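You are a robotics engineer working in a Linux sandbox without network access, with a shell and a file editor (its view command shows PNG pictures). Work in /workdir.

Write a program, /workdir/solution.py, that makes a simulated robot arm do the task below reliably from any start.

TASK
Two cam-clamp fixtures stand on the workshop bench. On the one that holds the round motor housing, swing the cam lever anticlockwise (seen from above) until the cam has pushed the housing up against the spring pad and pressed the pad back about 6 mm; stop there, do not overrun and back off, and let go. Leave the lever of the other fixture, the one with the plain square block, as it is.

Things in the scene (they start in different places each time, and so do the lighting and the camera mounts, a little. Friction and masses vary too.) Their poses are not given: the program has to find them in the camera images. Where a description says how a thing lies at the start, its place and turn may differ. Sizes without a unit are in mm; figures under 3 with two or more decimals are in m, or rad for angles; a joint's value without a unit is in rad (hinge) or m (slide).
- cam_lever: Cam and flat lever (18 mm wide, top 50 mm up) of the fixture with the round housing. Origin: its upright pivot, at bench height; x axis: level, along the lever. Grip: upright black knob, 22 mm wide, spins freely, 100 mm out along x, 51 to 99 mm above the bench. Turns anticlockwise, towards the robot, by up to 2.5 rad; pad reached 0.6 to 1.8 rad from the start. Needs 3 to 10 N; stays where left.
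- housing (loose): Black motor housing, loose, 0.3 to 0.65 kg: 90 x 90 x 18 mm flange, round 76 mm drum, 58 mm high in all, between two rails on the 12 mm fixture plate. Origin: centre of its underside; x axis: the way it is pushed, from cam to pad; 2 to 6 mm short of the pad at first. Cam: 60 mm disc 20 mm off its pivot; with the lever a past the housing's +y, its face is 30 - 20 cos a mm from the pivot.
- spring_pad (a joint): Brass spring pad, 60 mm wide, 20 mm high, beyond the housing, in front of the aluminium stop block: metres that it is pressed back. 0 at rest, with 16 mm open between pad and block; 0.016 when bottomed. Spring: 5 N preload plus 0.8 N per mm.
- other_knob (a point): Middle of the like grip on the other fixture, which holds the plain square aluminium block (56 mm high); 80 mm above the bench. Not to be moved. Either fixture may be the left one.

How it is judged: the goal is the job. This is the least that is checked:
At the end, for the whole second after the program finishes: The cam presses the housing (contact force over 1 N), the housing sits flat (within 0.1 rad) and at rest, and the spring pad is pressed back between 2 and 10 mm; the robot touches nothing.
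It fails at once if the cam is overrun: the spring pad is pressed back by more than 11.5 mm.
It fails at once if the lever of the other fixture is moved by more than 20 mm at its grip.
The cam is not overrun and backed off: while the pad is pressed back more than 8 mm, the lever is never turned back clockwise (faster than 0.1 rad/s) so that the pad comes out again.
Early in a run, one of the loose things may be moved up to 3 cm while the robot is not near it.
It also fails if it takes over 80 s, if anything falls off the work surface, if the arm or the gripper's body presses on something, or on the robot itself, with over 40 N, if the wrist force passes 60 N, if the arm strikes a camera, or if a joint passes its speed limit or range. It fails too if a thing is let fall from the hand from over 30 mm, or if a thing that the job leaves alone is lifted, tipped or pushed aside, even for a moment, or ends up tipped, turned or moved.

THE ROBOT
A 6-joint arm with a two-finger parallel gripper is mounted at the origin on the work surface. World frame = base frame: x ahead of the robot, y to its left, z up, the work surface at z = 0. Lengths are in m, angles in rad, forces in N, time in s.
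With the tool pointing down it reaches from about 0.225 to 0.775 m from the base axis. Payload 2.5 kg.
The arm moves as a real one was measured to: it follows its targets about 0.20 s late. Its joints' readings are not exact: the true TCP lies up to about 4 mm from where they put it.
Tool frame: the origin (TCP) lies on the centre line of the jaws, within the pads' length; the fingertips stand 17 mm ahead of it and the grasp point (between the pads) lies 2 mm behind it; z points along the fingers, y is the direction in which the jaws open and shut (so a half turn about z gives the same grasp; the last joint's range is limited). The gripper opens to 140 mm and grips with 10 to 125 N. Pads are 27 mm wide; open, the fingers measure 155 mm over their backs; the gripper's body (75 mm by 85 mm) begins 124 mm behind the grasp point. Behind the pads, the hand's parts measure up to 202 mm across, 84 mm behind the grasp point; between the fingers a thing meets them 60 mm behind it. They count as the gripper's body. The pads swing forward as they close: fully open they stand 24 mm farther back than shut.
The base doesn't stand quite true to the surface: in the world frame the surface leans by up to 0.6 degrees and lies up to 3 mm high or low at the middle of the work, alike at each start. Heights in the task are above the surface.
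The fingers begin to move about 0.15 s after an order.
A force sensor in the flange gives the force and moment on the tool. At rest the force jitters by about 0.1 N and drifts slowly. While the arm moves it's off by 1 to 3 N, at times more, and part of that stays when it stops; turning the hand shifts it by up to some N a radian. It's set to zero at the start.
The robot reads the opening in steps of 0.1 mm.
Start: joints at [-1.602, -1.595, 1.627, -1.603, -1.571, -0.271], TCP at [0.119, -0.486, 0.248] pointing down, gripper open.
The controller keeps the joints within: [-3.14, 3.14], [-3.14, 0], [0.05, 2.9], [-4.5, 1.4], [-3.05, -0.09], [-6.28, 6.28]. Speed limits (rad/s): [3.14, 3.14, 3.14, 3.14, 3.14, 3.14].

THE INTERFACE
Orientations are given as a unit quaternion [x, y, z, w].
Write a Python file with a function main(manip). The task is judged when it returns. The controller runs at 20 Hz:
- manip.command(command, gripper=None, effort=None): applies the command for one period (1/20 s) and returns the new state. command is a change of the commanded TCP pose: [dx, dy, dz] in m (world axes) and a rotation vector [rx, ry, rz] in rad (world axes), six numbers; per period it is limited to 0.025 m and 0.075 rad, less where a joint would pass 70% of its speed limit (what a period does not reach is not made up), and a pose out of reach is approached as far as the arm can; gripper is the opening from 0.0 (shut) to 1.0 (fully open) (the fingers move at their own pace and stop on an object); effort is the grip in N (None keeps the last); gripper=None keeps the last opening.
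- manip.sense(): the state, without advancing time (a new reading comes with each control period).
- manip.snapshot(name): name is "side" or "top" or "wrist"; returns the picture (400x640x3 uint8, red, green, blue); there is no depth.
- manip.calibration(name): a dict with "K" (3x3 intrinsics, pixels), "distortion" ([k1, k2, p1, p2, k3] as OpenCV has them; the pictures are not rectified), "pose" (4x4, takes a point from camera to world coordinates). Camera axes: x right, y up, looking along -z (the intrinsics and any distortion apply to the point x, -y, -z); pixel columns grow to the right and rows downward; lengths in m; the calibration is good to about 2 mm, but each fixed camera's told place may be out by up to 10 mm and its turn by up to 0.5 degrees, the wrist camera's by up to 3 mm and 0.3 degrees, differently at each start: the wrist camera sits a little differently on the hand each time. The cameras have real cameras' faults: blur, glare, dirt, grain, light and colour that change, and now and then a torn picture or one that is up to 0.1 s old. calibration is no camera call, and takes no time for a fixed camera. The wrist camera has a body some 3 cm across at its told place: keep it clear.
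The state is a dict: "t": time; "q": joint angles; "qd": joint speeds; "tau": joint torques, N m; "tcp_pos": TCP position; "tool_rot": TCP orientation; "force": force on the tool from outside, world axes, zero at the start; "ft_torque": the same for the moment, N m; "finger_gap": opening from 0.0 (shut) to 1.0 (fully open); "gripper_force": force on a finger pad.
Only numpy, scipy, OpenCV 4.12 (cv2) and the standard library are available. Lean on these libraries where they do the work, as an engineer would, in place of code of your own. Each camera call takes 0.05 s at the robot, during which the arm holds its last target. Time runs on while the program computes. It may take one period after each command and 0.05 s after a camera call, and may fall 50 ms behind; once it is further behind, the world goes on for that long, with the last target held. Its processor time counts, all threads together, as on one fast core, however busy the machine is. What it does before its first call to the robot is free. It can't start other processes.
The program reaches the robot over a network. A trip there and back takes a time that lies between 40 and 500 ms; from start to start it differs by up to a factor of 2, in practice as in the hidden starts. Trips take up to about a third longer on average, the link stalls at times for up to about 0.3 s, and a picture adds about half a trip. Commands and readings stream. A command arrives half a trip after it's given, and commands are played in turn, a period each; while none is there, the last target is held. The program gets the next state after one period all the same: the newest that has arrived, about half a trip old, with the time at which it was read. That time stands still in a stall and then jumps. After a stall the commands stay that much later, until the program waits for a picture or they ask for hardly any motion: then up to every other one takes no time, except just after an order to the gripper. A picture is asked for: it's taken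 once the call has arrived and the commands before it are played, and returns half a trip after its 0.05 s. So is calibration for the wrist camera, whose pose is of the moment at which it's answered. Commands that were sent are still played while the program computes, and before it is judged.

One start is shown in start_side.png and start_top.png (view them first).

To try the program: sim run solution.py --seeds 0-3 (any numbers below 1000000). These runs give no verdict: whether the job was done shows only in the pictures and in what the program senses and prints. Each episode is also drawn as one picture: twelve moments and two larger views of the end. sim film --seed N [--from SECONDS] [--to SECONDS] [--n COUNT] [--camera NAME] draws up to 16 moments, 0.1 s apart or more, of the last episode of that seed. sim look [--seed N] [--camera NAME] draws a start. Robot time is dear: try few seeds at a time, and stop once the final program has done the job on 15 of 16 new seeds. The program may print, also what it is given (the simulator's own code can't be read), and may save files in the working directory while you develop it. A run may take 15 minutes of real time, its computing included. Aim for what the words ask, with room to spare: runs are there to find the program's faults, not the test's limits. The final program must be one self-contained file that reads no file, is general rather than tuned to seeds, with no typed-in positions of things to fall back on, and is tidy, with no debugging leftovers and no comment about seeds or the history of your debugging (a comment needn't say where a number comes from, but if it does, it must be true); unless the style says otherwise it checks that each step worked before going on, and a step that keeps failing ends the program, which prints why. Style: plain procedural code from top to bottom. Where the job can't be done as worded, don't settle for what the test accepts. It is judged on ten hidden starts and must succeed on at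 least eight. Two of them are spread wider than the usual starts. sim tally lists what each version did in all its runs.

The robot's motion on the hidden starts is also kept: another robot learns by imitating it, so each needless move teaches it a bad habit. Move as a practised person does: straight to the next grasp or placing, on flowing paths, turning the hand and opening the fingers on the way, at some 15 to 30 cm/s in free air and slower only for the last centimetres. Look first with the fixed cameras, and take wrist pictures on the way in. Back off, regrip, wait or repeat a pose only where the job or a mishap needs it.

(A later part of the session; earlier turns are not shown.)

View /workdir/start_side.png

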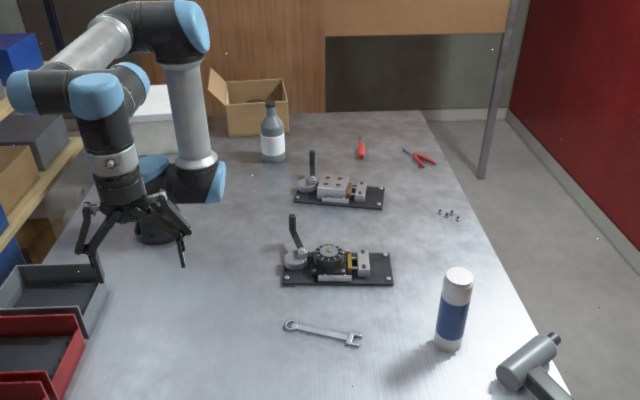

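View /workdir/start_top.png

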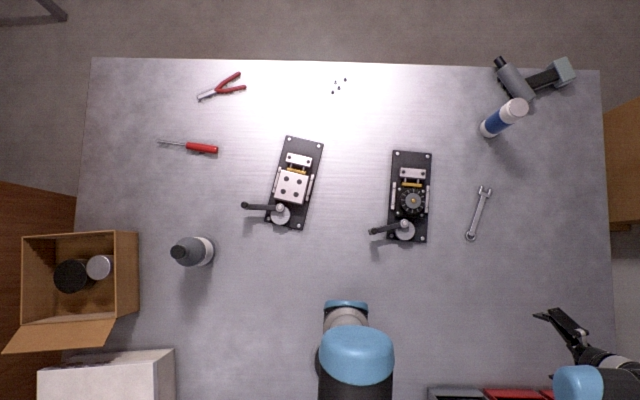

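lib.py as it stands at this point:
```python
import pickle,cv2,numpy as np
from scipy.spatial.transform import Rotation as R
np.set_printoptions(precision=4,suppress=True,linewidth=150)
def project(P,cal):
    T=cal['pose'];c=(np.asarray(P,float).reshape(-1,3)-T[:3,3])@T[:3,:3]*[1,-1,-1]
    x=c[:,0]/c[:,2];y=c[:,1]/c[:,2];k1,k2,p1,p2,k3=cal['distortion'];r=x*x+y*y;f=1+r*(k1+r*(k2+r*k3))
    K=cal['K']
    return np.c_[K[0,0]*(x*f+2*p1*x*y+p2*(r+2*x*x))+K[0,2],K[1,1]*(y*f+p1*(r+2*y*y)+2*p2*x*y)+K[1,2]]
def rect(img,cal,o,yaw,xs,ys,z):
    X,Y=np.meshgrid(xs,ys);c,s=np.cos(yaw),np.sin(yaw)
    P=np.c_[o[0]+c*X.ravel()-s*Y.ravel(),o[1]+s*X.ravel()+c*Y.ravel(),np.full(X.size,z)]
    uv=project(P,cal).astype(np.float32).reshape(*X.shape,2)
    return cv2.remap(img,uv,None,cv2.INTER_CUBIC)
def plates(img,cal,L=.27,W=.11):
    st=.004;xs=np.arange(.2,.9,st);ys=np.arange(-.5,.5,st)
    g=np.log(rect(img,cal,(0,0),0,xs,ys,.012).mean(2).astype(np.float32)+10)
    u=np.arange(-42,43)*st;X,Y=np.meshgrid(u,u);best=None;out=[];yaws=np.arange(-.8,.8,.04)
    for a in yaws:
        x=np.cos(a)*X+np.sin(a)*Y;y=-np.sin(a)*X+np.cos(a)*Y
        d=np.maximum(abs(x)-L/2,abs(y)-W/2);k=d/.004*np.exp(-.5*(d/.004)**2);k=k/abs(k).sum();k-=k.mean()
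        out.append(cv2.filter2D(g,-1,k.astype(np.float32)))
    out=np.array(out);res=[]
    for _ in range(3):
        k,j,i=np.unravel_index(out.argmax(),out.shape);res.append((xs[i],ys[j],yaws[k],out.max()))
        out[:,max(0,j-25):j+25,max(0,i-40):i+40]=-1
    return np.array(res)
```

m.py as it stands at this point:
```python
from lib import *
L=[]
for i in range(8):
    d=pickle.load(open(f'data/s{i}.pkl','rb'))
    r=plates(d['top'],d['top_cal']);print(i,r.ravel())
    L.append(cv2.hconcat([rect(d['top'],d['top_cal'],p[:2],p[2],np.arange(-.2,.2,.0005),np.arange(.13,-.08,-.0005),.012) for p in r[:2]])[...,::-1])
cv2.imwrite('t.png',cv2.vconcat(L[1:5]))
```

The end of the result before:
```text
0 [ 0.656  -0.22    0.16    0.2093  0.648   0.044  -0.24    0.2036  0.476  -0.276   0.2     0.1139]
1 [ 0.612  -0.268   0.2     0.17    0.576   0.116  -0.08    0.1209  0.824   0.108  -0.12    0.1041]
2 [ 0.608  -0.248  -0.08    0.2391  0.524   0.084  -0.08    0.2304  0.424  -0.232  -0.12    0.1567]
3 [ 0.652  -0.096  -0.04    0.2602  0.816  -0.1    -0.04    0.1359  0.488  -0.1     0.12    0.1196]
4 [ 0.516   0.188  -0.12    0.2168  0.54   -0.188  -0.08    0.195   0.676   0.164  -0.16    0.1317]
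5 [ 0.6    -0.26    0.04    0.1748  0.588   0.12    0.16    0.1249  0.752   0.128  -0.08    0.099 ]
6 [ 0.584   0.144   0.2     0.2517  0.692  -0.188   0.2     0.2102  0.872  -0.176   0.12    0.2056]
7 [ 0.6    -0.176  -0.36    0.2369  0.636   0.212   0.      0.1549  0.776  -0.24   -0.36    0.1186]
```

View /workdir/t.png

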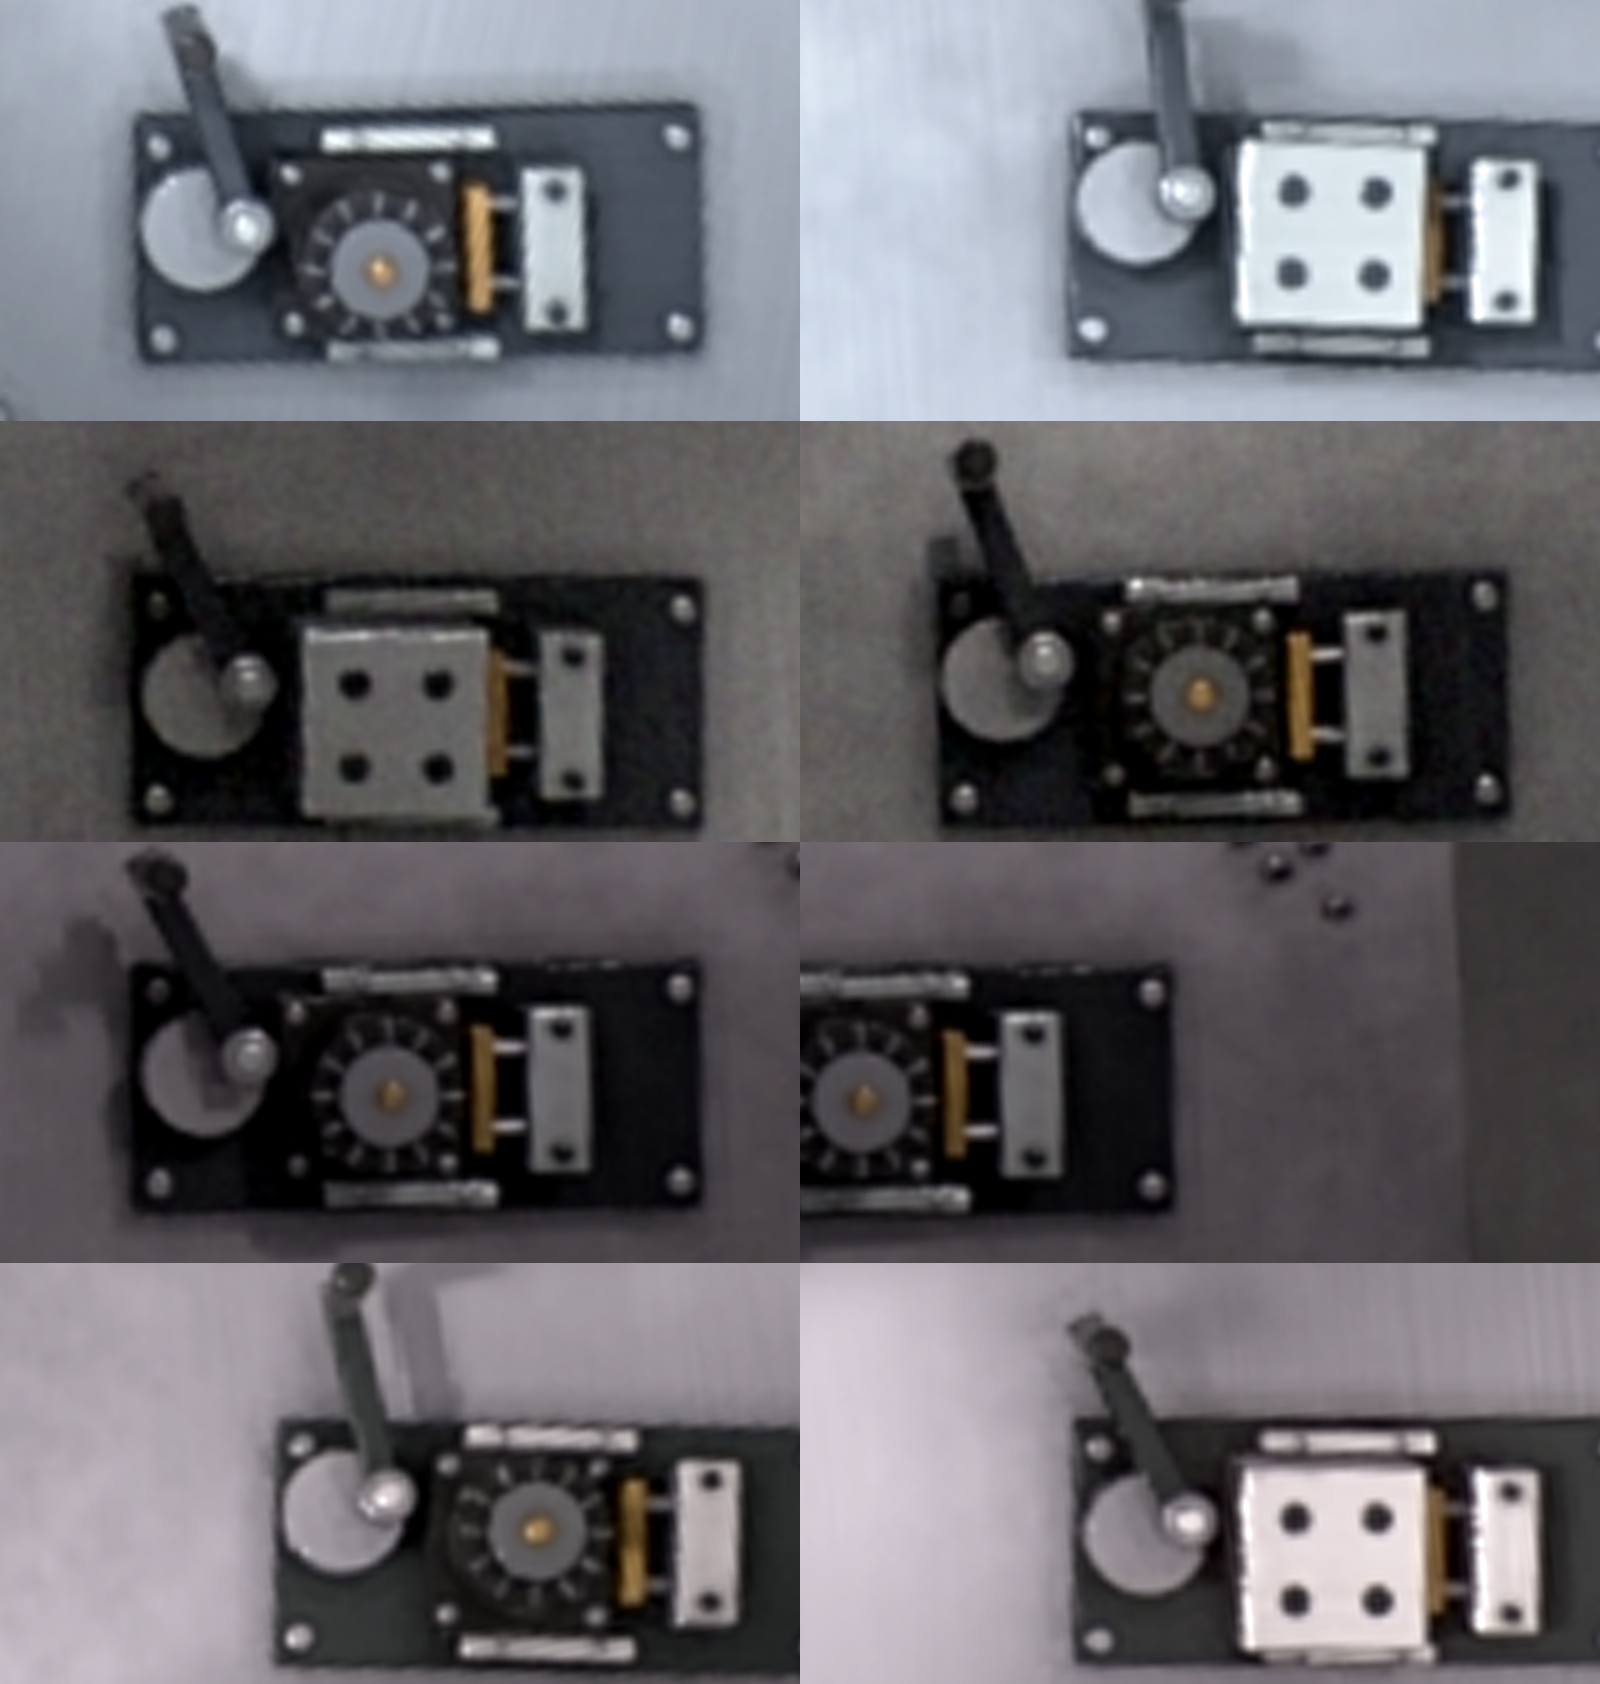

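```bash
cd /workdir; cat > survey.py <<'E'
import numpy as np, pickle
from scipy.spatial.transform import Rotation as R
def main(manip):
    s=manip.sense();p=s['tcp_pos'].copy();r=R.from_quat(s['tool_rot'])
    out=[]
    for (x,y,z,yaw) in [(.44,.09,.2,-60),(.40,.10,.14,-60),(.47,.13,.13,-90),(.53,.13,.13,-90),(.47,.22,.13,-90),(.50,.05,.13,-90),(.40,.084,.13,0)]:
        q=np.array([x,y,z]);rq=R.from_euler('z',yaw,degrees=True)*R.from_euler('x',np.pi)
        w=(rq*r.inv()).as_rotvec();n=int(max(np.linalg.norm(q-p)/.012,np.linalg.norm(w)/.04,8)*1.3)
        u=np.diff(.5-.5*np.cos(np.linspace(0,np.pi,n+1)))
        for k in u: manip.command(np.r_[(q-p)*k,w*k],gripper=.35)
        for k in range(8): manip.command(np.zeros(6))
        p,r=q,rq
        img=manip.snapshot('wrist');cal=manip.calibration('wrist');s=manip.sense()
        print(s['t'],s['tcp_pos']-p,s['force'])
        out.append((img,cal,s))
    pickle.dump(out,open('data/survey2.pkl','wb'))
E
sim run survey.py --seeds 2; cat > m.py <<'E'
from lib import *
o=pickle.load(open('data/survey2.pkl','rb'))
I=[x[0][...,::-1] for x in o];I.append(I[0]*0)
cv2.imwrite('t.png',cv2.vconcat([cv2.hconcat(I[i:i+2]) for i in range(0,8,2)]))
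E
python3 m.py
```

View /workdir/t.png

```text
seed 2: ran (19.1 s)
  peaks (forces smoothed over 0.04 s; joint_speed as a share of its limit): {'wrist_N': 1.4, 'joint_speed': 0.32}
  printed:
    4.6 [-6.68409149e-07 -1.27489333e-06  2.74591906e-07] [ 0.2501034  -0.05761165  0.32590156]
    6.3 [ 4.83170985e-06 -5.75785809e-07  5.02129081e-06] [0.56595794 0.32466633 0.44271749]
    8.35 [-4.83048429e-07  3.09276803e-06  6.44764689e-07] [-0.54712095 -0.73284939  0.147362  ]
    10.05 [-6.19171369e-06  6.06982144e-06 -5.37032617e-06] [-0.83980474 -0.80386187  0.29754139]
    11.8 [ 3.08522149e-06 -1.80011086e-06  2.02965926e-06] [-0.27118351 -0.86135034  0.06140281]
    13.9 [-4.90614673e-06  5.30958743e-06 -4.94153085e-06] [-0.17817407 -0.17758885 -0.14735375]
    17.65 [ 2.21485992e-07 -6.33431286e-07 -7.81915339e-07] [ 0.01184667  2.02473386 -0.23022573]
seed 2 drawn, picture: /workdir/pics/film_9_2.png
1 run
```

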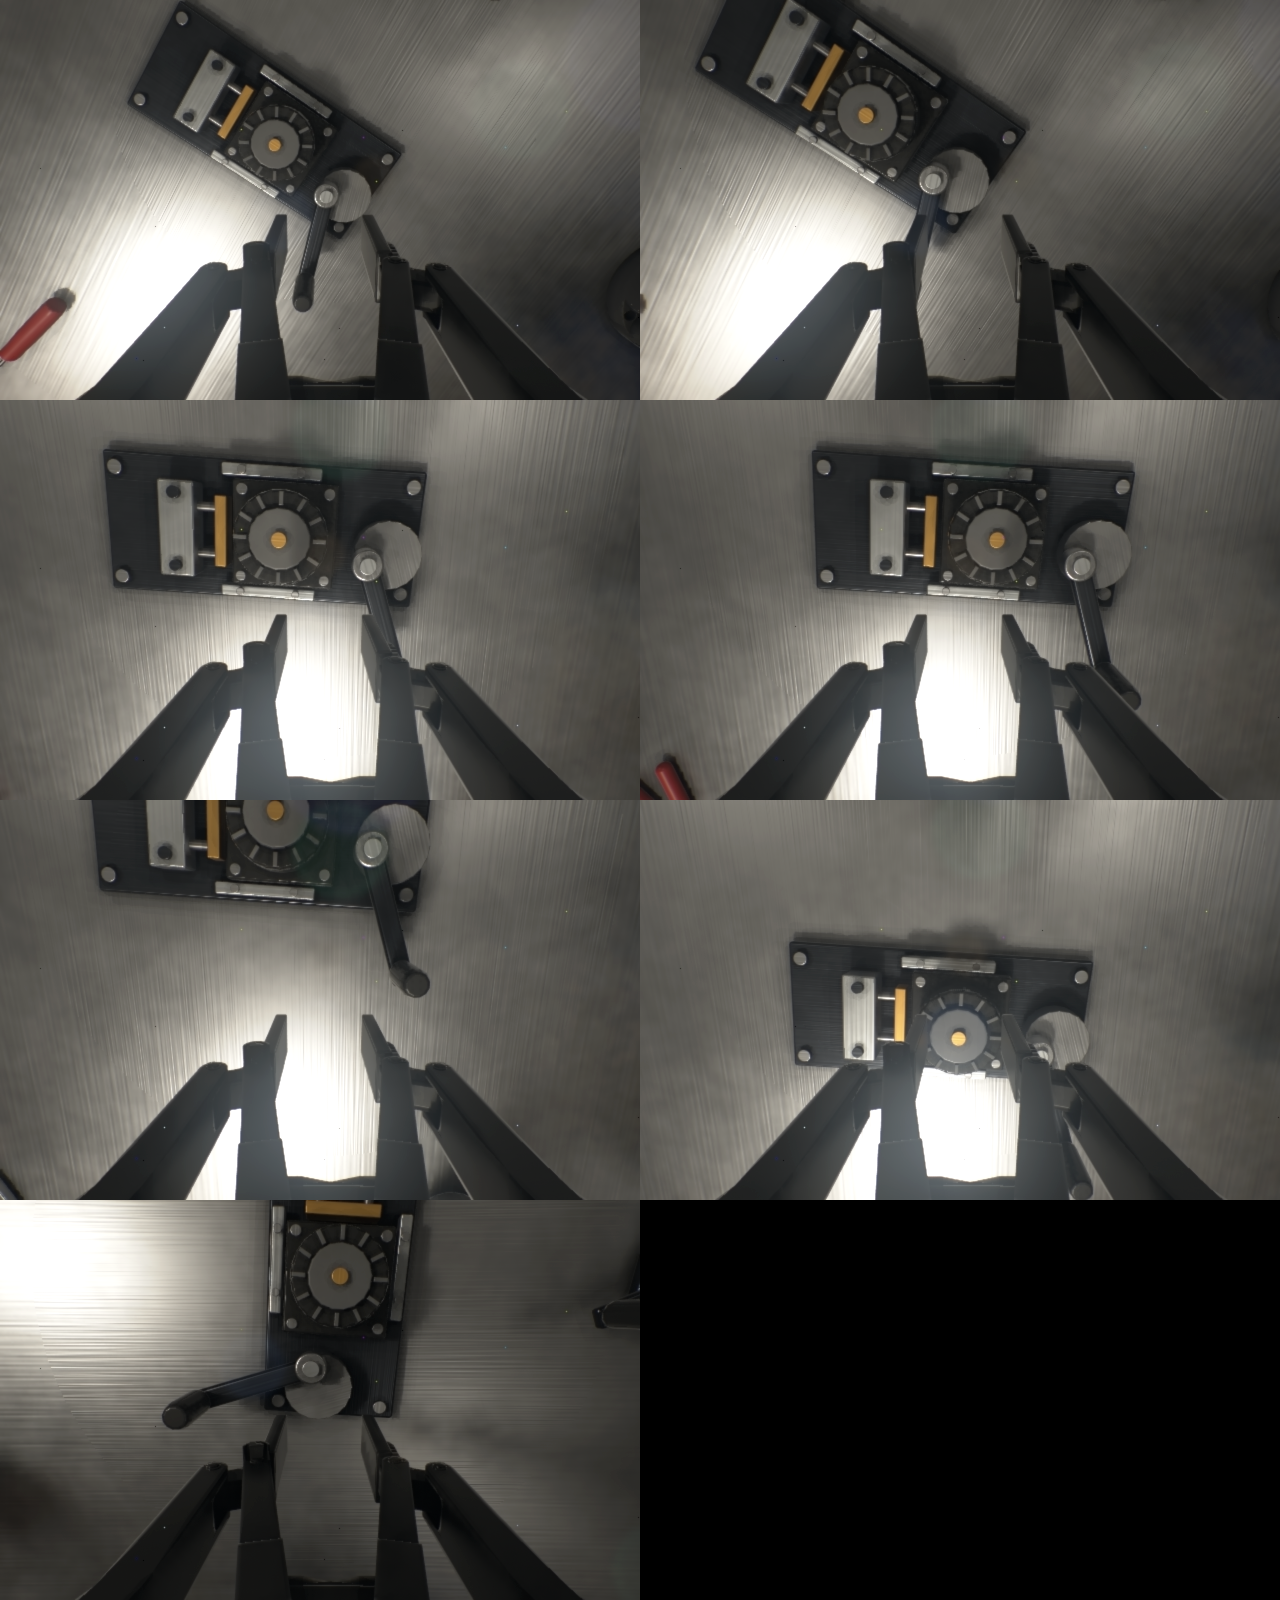

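```bash
cd /workdir; cat > m.py <<'E'
from lib import *
o=pickle.load(open('data/survey2.pkl','rb'))
L=[]
for k,z in((3,.012),(2,.04)):
    im=rect(o[k][0],o[k][1],(.438,.09),-.07,np.arange(-.08,.25,.0002),np.arange(.075,-.075,-.0002),z)[...,::-1].copy()
    im=(255*(im/255.)**.7).astype(np.uint8)
    for x in range(-80,250,20): cv2.line(im,((x+80)*5,0),((x+80)*5,15),(0,255,0));cv2.putText(im,str(x),((x+80)*5,28),0,.5,(0,255,0))
    for y in range(-60,75,20): cv2.line(im,(0,(75-y)*5),(15,(75-y)*5),(0,255,0));cv2.putText(im,str(y),(18,(75-y)*5),0,.5,(0,255,0))
    L.append(im)
cv2.imwrite('t.png',cv2.vconcat(L))
d=pickle.load(open('data/s1.pkl','rb'))
cv2.imwrite('s.png',cv2.resize(d['side'][225:325,310:450,::-1],None,fx=10,fy=10,interpolation=cv2.INTER_CUBIC))
E
python3 m.py
```

View /workdir/t.png

View /workdir/s.png

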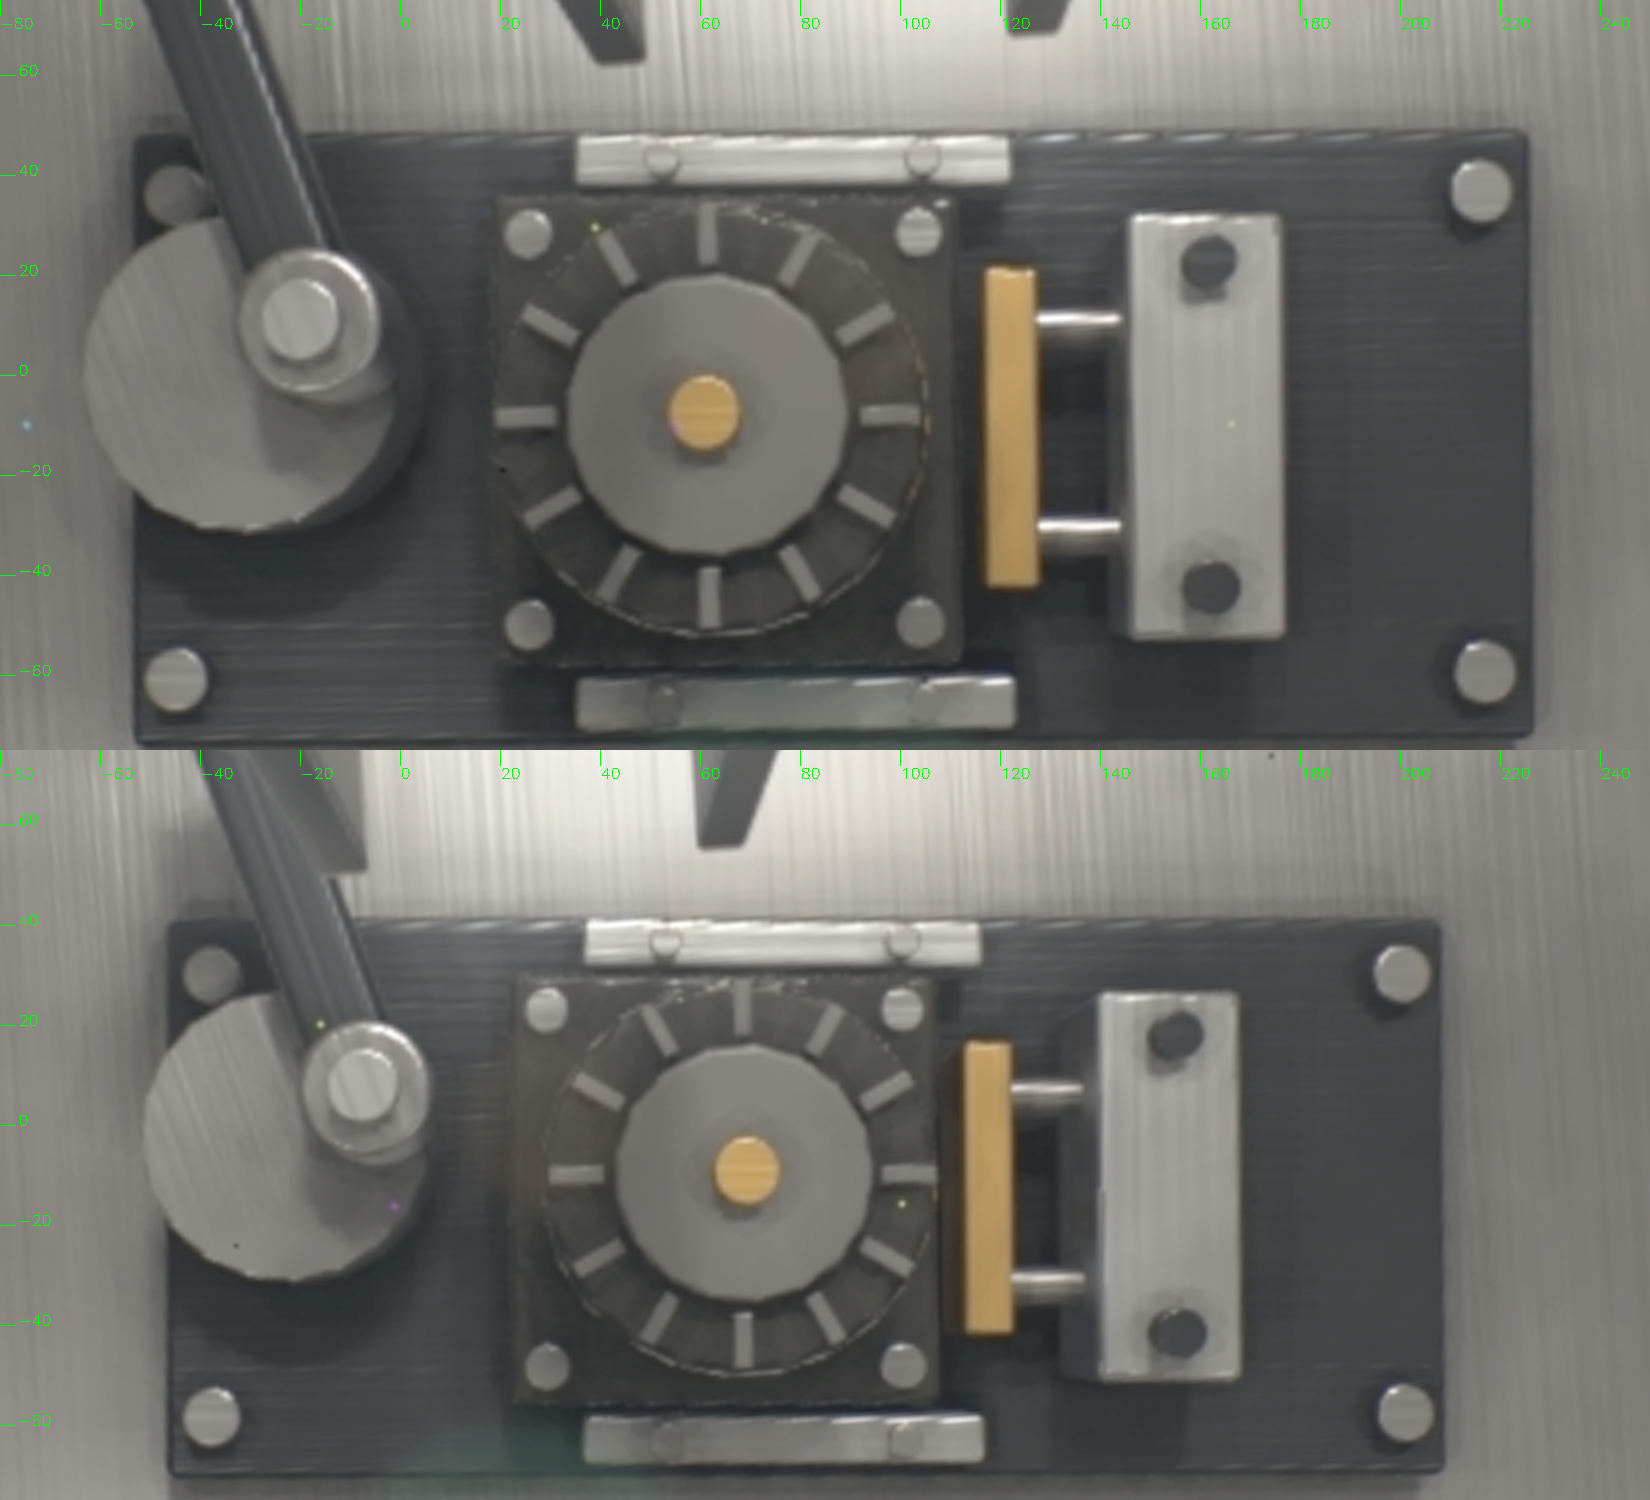

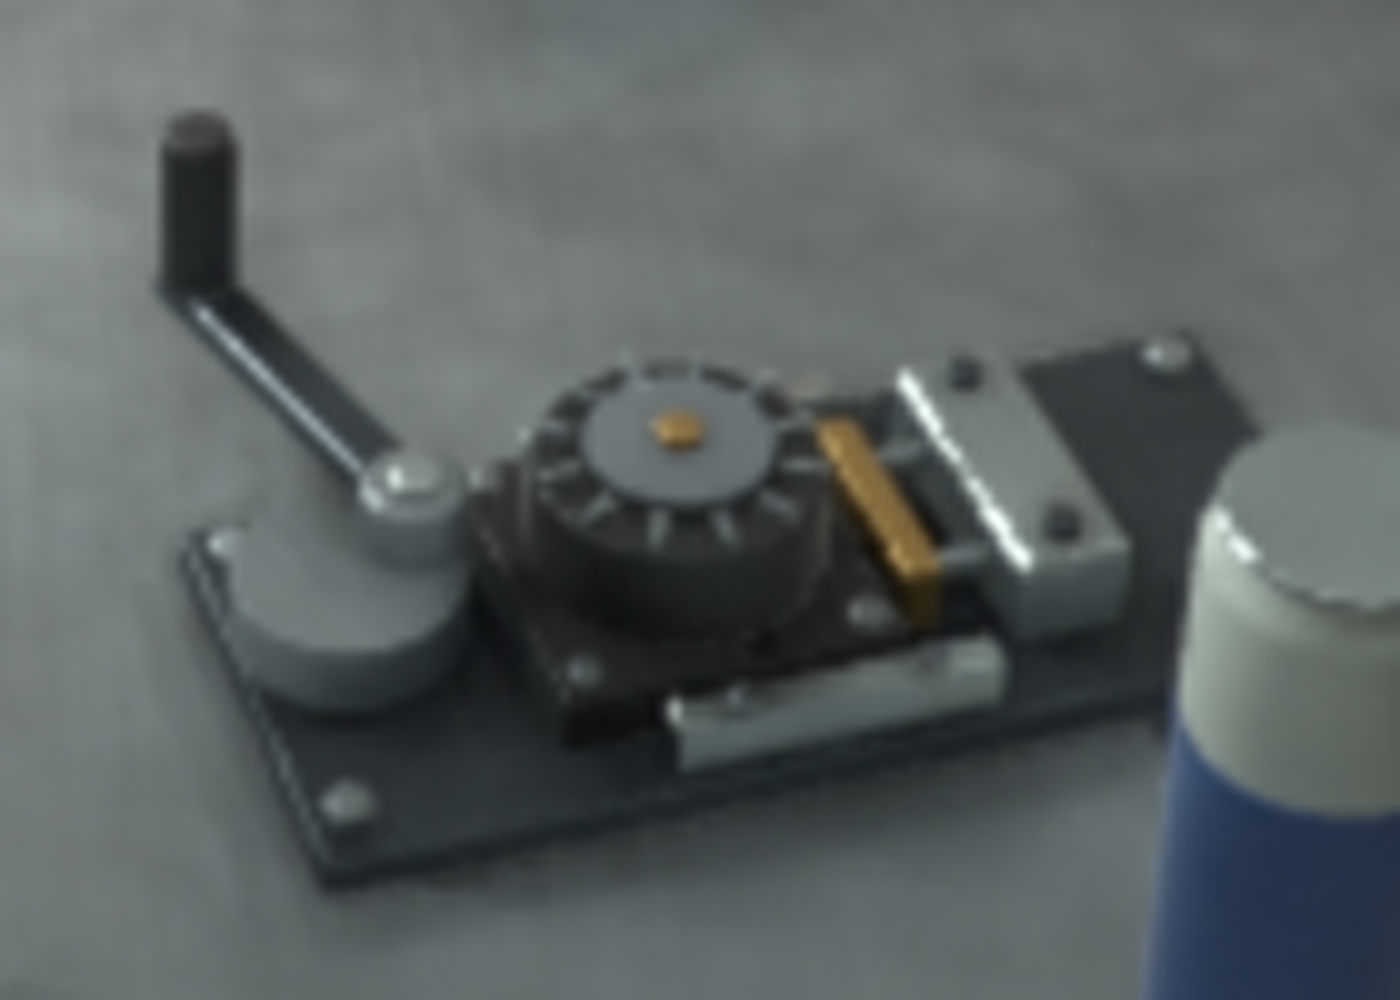

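```bash
cd /workdir; cat > ba.py <<'E'
from lib import *
from scipy.optimize import least_squares
from scipy.ndimage import map_coordinates
o=pickle.load(open('data/survey2.pkl','rb'))
G=dict(yc=-12,px0=-50,px1=230,pw=60,sx0=-40,sx1=220,sy=50,sr=6,sz=15,rx0=42,rx1=125,ry0=47,ry1=57,rz=24,
 bx0=26,bx1=54,bw=39,bz=40,bsx=40,bsy=29,bsr=5,bsz=43,padt=10,padz=33,padw=30,dr=24,dz=70,hr=6,hz=75,fs=37,fr=4.3,fz=32,
 camz=31,camr=30,br=12,boz=52,nr=6.5,nz=56,lw=9,lz0=42,kr=11,kz=99,kd=100,D=113,hx=66,hy=-12,a=.43,X=431,Y=93,Z=0,yaw=-.07)
def model(g):
    g=type('g',(),g);S=[]
    def box(n,x0,x1,y0,y1,z0,z1,pol,rot=0):S.append((n,0,(x0+x1)/2,(y0+y1)/2,(x1-x0)/2,(y1-y0)/2,z0,z1,pol,rot))
    def cyl(n,x,y,r,z0,z1,pol,rot=0):S.append((n,1,x,y,r,r,z0,z1,pol,rot))
    box('plate',g.px0,g.px1,g.yc-g.pw,g.yc+g.pw,0,12,-1)
    for s in(-1,1):
        for x in(g.sx0,g.sx1):cyl('screw',x,g.yc+s*g.sy,g.sr,12,g.sz,1)
        y=sorted([g.yc+s*g.ry0,g.yc+s*g.ry1]);box('rail',g.rx0,g.rx1,*y,12,g.rz,1)
        cyl('bs',g.D+g.bsx,g.yc+s*g.bsy,g.bsr,g.bz,g.bsz,-1)
        for t in(-1,1):cyl('fs',g.hx+t*g.fs,g.hy+s*g.fs,g.fr,30,g.fz,1)
    box('block',g.D+g.bx0,g.D+g.bx1,g.yc-g.bw,g.yc+g.bw,12,g.bz,1)
    box('pad',g.D,g.D+g.padt,g.yc-g.padw,g.yc+g.padw,13,g.padz,1)
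    cyl('drum',g.hx,g.hy,38,30,68,0);cyl('disc',g.hx,g.hy,g.dr,68,g.dz,1);cyl('hub',g.hx,g.hy,g.hr,g.dz,g.hz,1)
    cyl('cam',-20,0,g.camr,13,g.camz,1,g.a);cyl('boss',0,0,g.br,g.camz,g.boz,1);cyl('nut',0,0,g.nr,g.boz,g.nz,1)
    box('lever',-g.lw,g.lw,0,105,g.lz0,50,-1,g.a);cyl('knob',0,g.kd,g.kr,51,g.kz,-1,g.a)
    return S
def rz(a):c,s=np.cos(a),np.sin(a);return np.array([[c,-s,0],[s,c,0],[0,0,1]])
S0=model(G)
def unit(s):
    if s[1]:
        t=np.linspace(0,2*np.pi,max(12,int(s[4]*2)),endpoint=False);u=np.c_[np.cos(t),np.sin(t)];return u,u
    U=[];N=[]
    for ax in(0,1):
        n=max(2,int(s[5-ax]*2/4));t=(np.arange(n)+.5)/n*2-1
        for sg in(-1,1):
            u=np.zeros((n,2));u[:,ax]=sg;N.append(u.copy());u[:,1-ax]=t*.95;U.append(u)
    return np.vstack(U),np.vstack(N)
UN=[unit(s) for s in S0]
def pts(S):
    P=[];N=[];I=[];B=[]
    for i,(s,(u,n)) in enumerate(zip(S,UN)):
        if not s[8]:continue
        for b in((0,1) if s[8]<0 else (0,)):
            p=np.c_[u*s[4:6]+s[2:4],np.full(len(u),s[7-b])];P.append(p@rz(s[9]).T);N.append(np.c_[n,0*n[:,0]]@rz(s[9]).T);I+=[i]*len(u);B+=[b]*len(u)
    return np.vstack(P),np.vstack(N),np.array(I),np.array(B)
def hidden(P,eye,S,I):
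    h=np.zeros(len(P),bool)
    for i,s in enumerate(S):
        p=P@rz(s[9]);e=eye@rz(s[9])
        for z in np.linspace(s[6],s[7],5):
            t=(z-p[:,2])/(e[2]-p[:,2]);q=p[:,:2]+t[:,None]*(e-p)[:,:2]-s[2:4]
            ins=np.hypot(*q.T)<s[4]+2 if s[1] else (abs(q)<np.array(s[4:6])+2).all(1)
            h|=ins&(t>1e-4)&(I!=i)
    return h
keys=list(G);x0=np.r_[[G[k] for k in keys],np.zeros(6),np.zeros(6*len(o))].astype(float);nk=len(keys)
def cams(x):
    C=[]
    for j,(im,cal,s) in enumerate(o):
        T=cal['pose'].copy()
        for d in(x[nk:nk+6],x[nk+6+6*j:nk+12+6*j]):
            M=np.eye(4);M[:3,:3]=R.from_rotvec(d[3:]).as_matrix();M[:3,3]=d[:3]/1000;T=T@M
        C.append(dict(cal,pose=T))
    return C
def world(P,g):return (P@rz(g['yaw']).T+[g['X'],g['Y'],g['Z']])/1000
mask=np.zeros((400,640),np.uint8)
for poly in([(288,210),(272,210),(262,238),(238,240),(205,260),(70,400),(292,400),(292,280)],[(358,210),(375,210),(405,250),(440,260),(600,400),(370,400),(360,280)]):cv2.fillPoly(mask,[np.array(poly)],1)
gray=[cv2.GaussianBlur(np.sqrt(im.astype(np.float32).mean(2)),(0,0),.7) for im,_,_ in o]
x=x0.copy()
# coarse shift of the fixture
def scoreshift():
    best=None
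    g=dict(zip(keys,x));S=model(g);P,N,I,B=pts(S);pol=np.array([s[8] for s in S])[I]
    for dx in range(-12,13,2):
      for dy in range(-12,13,2):
        sc=0
        for j in(2,3):
            W=world(P,g)+[dx/1e3,dy/1e3,0];n=N@rz(g['yaw']).T*.0015
            f=lambda Q:map_coordinates(gray[j],project(Q,o[j][1]).T[::-1],order=1)
            sc+=(pol*(f(W-n)-f(W+n)))[B==0].sum()
        if best is None or sc>best[0]:best=(sc,dx,dy)
    return best
b=scoreshift();print(b);x[keys.index('X')]+=b[1];x[keys.index('Y')]+=b[2];x0=x.copy()
sig=np.r_[[{'a':.2,'yaw':.1,'X':50,'Y':50,'Z':5,'kd':.01,'kz':.3,'padw':.5,'camr':.5}.get(k,5) for k in keys],[2]*3,[.004]*3,([.7]*3+[.001]*3)*len(o)]
for it,rng in enumerate([7,6,5,4,3,3,2,2]):
    g=dict(zip(keys,x));S=model(g);P,N,I,B=pts(S);pol=np.array([s[8] for s in S])[I];C=cams(x);M=[]
    for j,c in enumerate(C):
        eye=(c['pose'][:3,3]*1000-[g['X'],g['Y'],g['Z']])@rz(g['yaw'])
        face=((eye-P)*N).sum(1)>0
        ok=np.where(pol<0,face==(B==1),True)&~hidden(P,eye,S,I)
        uv=project(world(P,g),c);T=np.c_[-N[:,1],N[:,0],0*N[:,0]]
        t=project(world(P+T*.1,g),c)-uv;n=np.c_[-t[:,1],t[:,0]];n/=np.hypot(*n.T)[:,None]
        n*=np.sign(((project(world(P+N*.1,g),c)-uv)*n).sum(1))[:,None]
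        ok&=(uv>5).all(1)&(uv<[635,395]).all(1);ok[ok]&=mask[uv[ok,1].astype(int),uv[ok,0].astype(int)]==0
        k=np.where(ok)[0];s=np.arange(-rng-.5,rng+.51,.25)
        q=uv[k,None]+s[None,:,None]*n[k,None];pr=map_coordinates(gray[j],[q[...,1],q[...,0]],order=3)
        d=(pr[:,:-4]-pr[:,4:])*pol[k,None];m=d.argmax(1);good=(m>0)&(m<d.shape[1]-1)&(d.max(1)>.2)
        k=k[good];M.append((k,uv[k]+s[2:-2][m[good],None]*n[k],n[k]))
    def res(x):
        g=dict(zip(keys,x));W=world(pts(model(g))[0],g)
        return np.concatenate([((project(W[k],c)-q)*n).sum(1) for (k,q,n),c in zip(M,cams(x))]+[(x-x0)/sig])
    r=least_squares(res,x,loss='soft_l1',f_scale=.4,x_scale=sig,max_nfev=12);x=r.x;print(it,np.median(abs(r.fun)),len(r.fun))
print({k:round(float(v),2) for k,v in zip(keys,x)});print(x[nk:].reshape(-1,6))
g=dict(zip(keys,x));W=world(pts(model(g))[0],g);L=[]
for j in(1,3):
    im=cv2.resize(o[j][0][...,::-1],None,fx=3,fy=3,interpolation=cv2.INTER_CUBIC)
    for p in project(W[M[j][0]],cams(x)[j]):cv2.circle(im,tuple(((p+.5)*3-.5).round().astype(int)),1,(0,255,0),-1)
    L.append(im[:950,100:1650])
cv2.imwrite('t.png',cv2.vconcat(L))
E
time python3 ba.py
```

View /workdir/t.png

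```text
(np.float64(1527.2609906196594), 8, -2)
0 0.8797370659640646 3169
1 0.24331423717619416 3508
2 0.23070652977741035 3256
3 0.2300856795990158 3583
4 0.22972031101047719 3293
5 0.22644196581068296 3609
6 0.20893694447274785 3363
7 0.2332962677473409 3656
{'yc': -18.13, 'px0': -49.75, 'px1': 234.13, 'pw': 62.22, 'sx0': -38.32, 'sx1': 221.98, 'sy': 48.07, 'sr': 6.1, 'sz': 17.79, 'rx0': 42.63, 'rx1': 127.17, 'ry0': 47.86, 'ry1': 57.54, 'rz': 26.1, 'bx0': 27.02, 'bx1': 55.39, 'bw': 39.81, 'bz': 37.97, 'bsx': 41.23, 'bsy': 30.1, 'bsr': 4.71, 'bsz': 43.77, 'padt': 9.54, 'padz': 34.94, 'padw': 30.04, 'dr': 23.59, 'dz': 66.75, 'hr': 5.81, 'hz': 70.99, 'fs': 37.07, 'fr': 4.54, 'fz': 32.52, 'camz': 34.76, 'camr': 29.71, 'br': 12.53, 'boz': 52.66, 'nr': 6.71, 'nz': 57.26, 'lw': 8.62, 'lz0': 47.21, 'kr': 9.38, 'kz': 98.99, 'kd': 100.0, 'D': 121.33, 'hx': 71.83, 'hy': -17.86, 'a': 0.35, 'X': 434.72, 'Y': 95.78, 'Z': -4.28, 'yaw': -0.07}
[[ 0.5578  2.1602  0.5898 -0.0031  0.0087  0.0009]
 [ 0.1056  0.0665 -0.0338  0.0003  0.0009  0.0001]
 [ 0.1316  0.1426  0.0505  0.0003  0.0033  0.0003]
 [ 0.0832  0.1457 -0.195  -0.0025 -0.0002  0.0018]
 [ 0.318   0.0327  0.1802 -0.0023 -0.0003 -0.0003]
 [-0.4764 -0.0634 -0.2375 -0.0001 -0.0004  0.    ]
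 [-0.0885 -0.6692  0.3685 -0.0001  0.     -0.0001]
 [-0.1415  0.0596  0.0094  0.0066  0.     -0.0011]]

real	0m13.978s
user	0m35.142s
sys	0m0.120s
```

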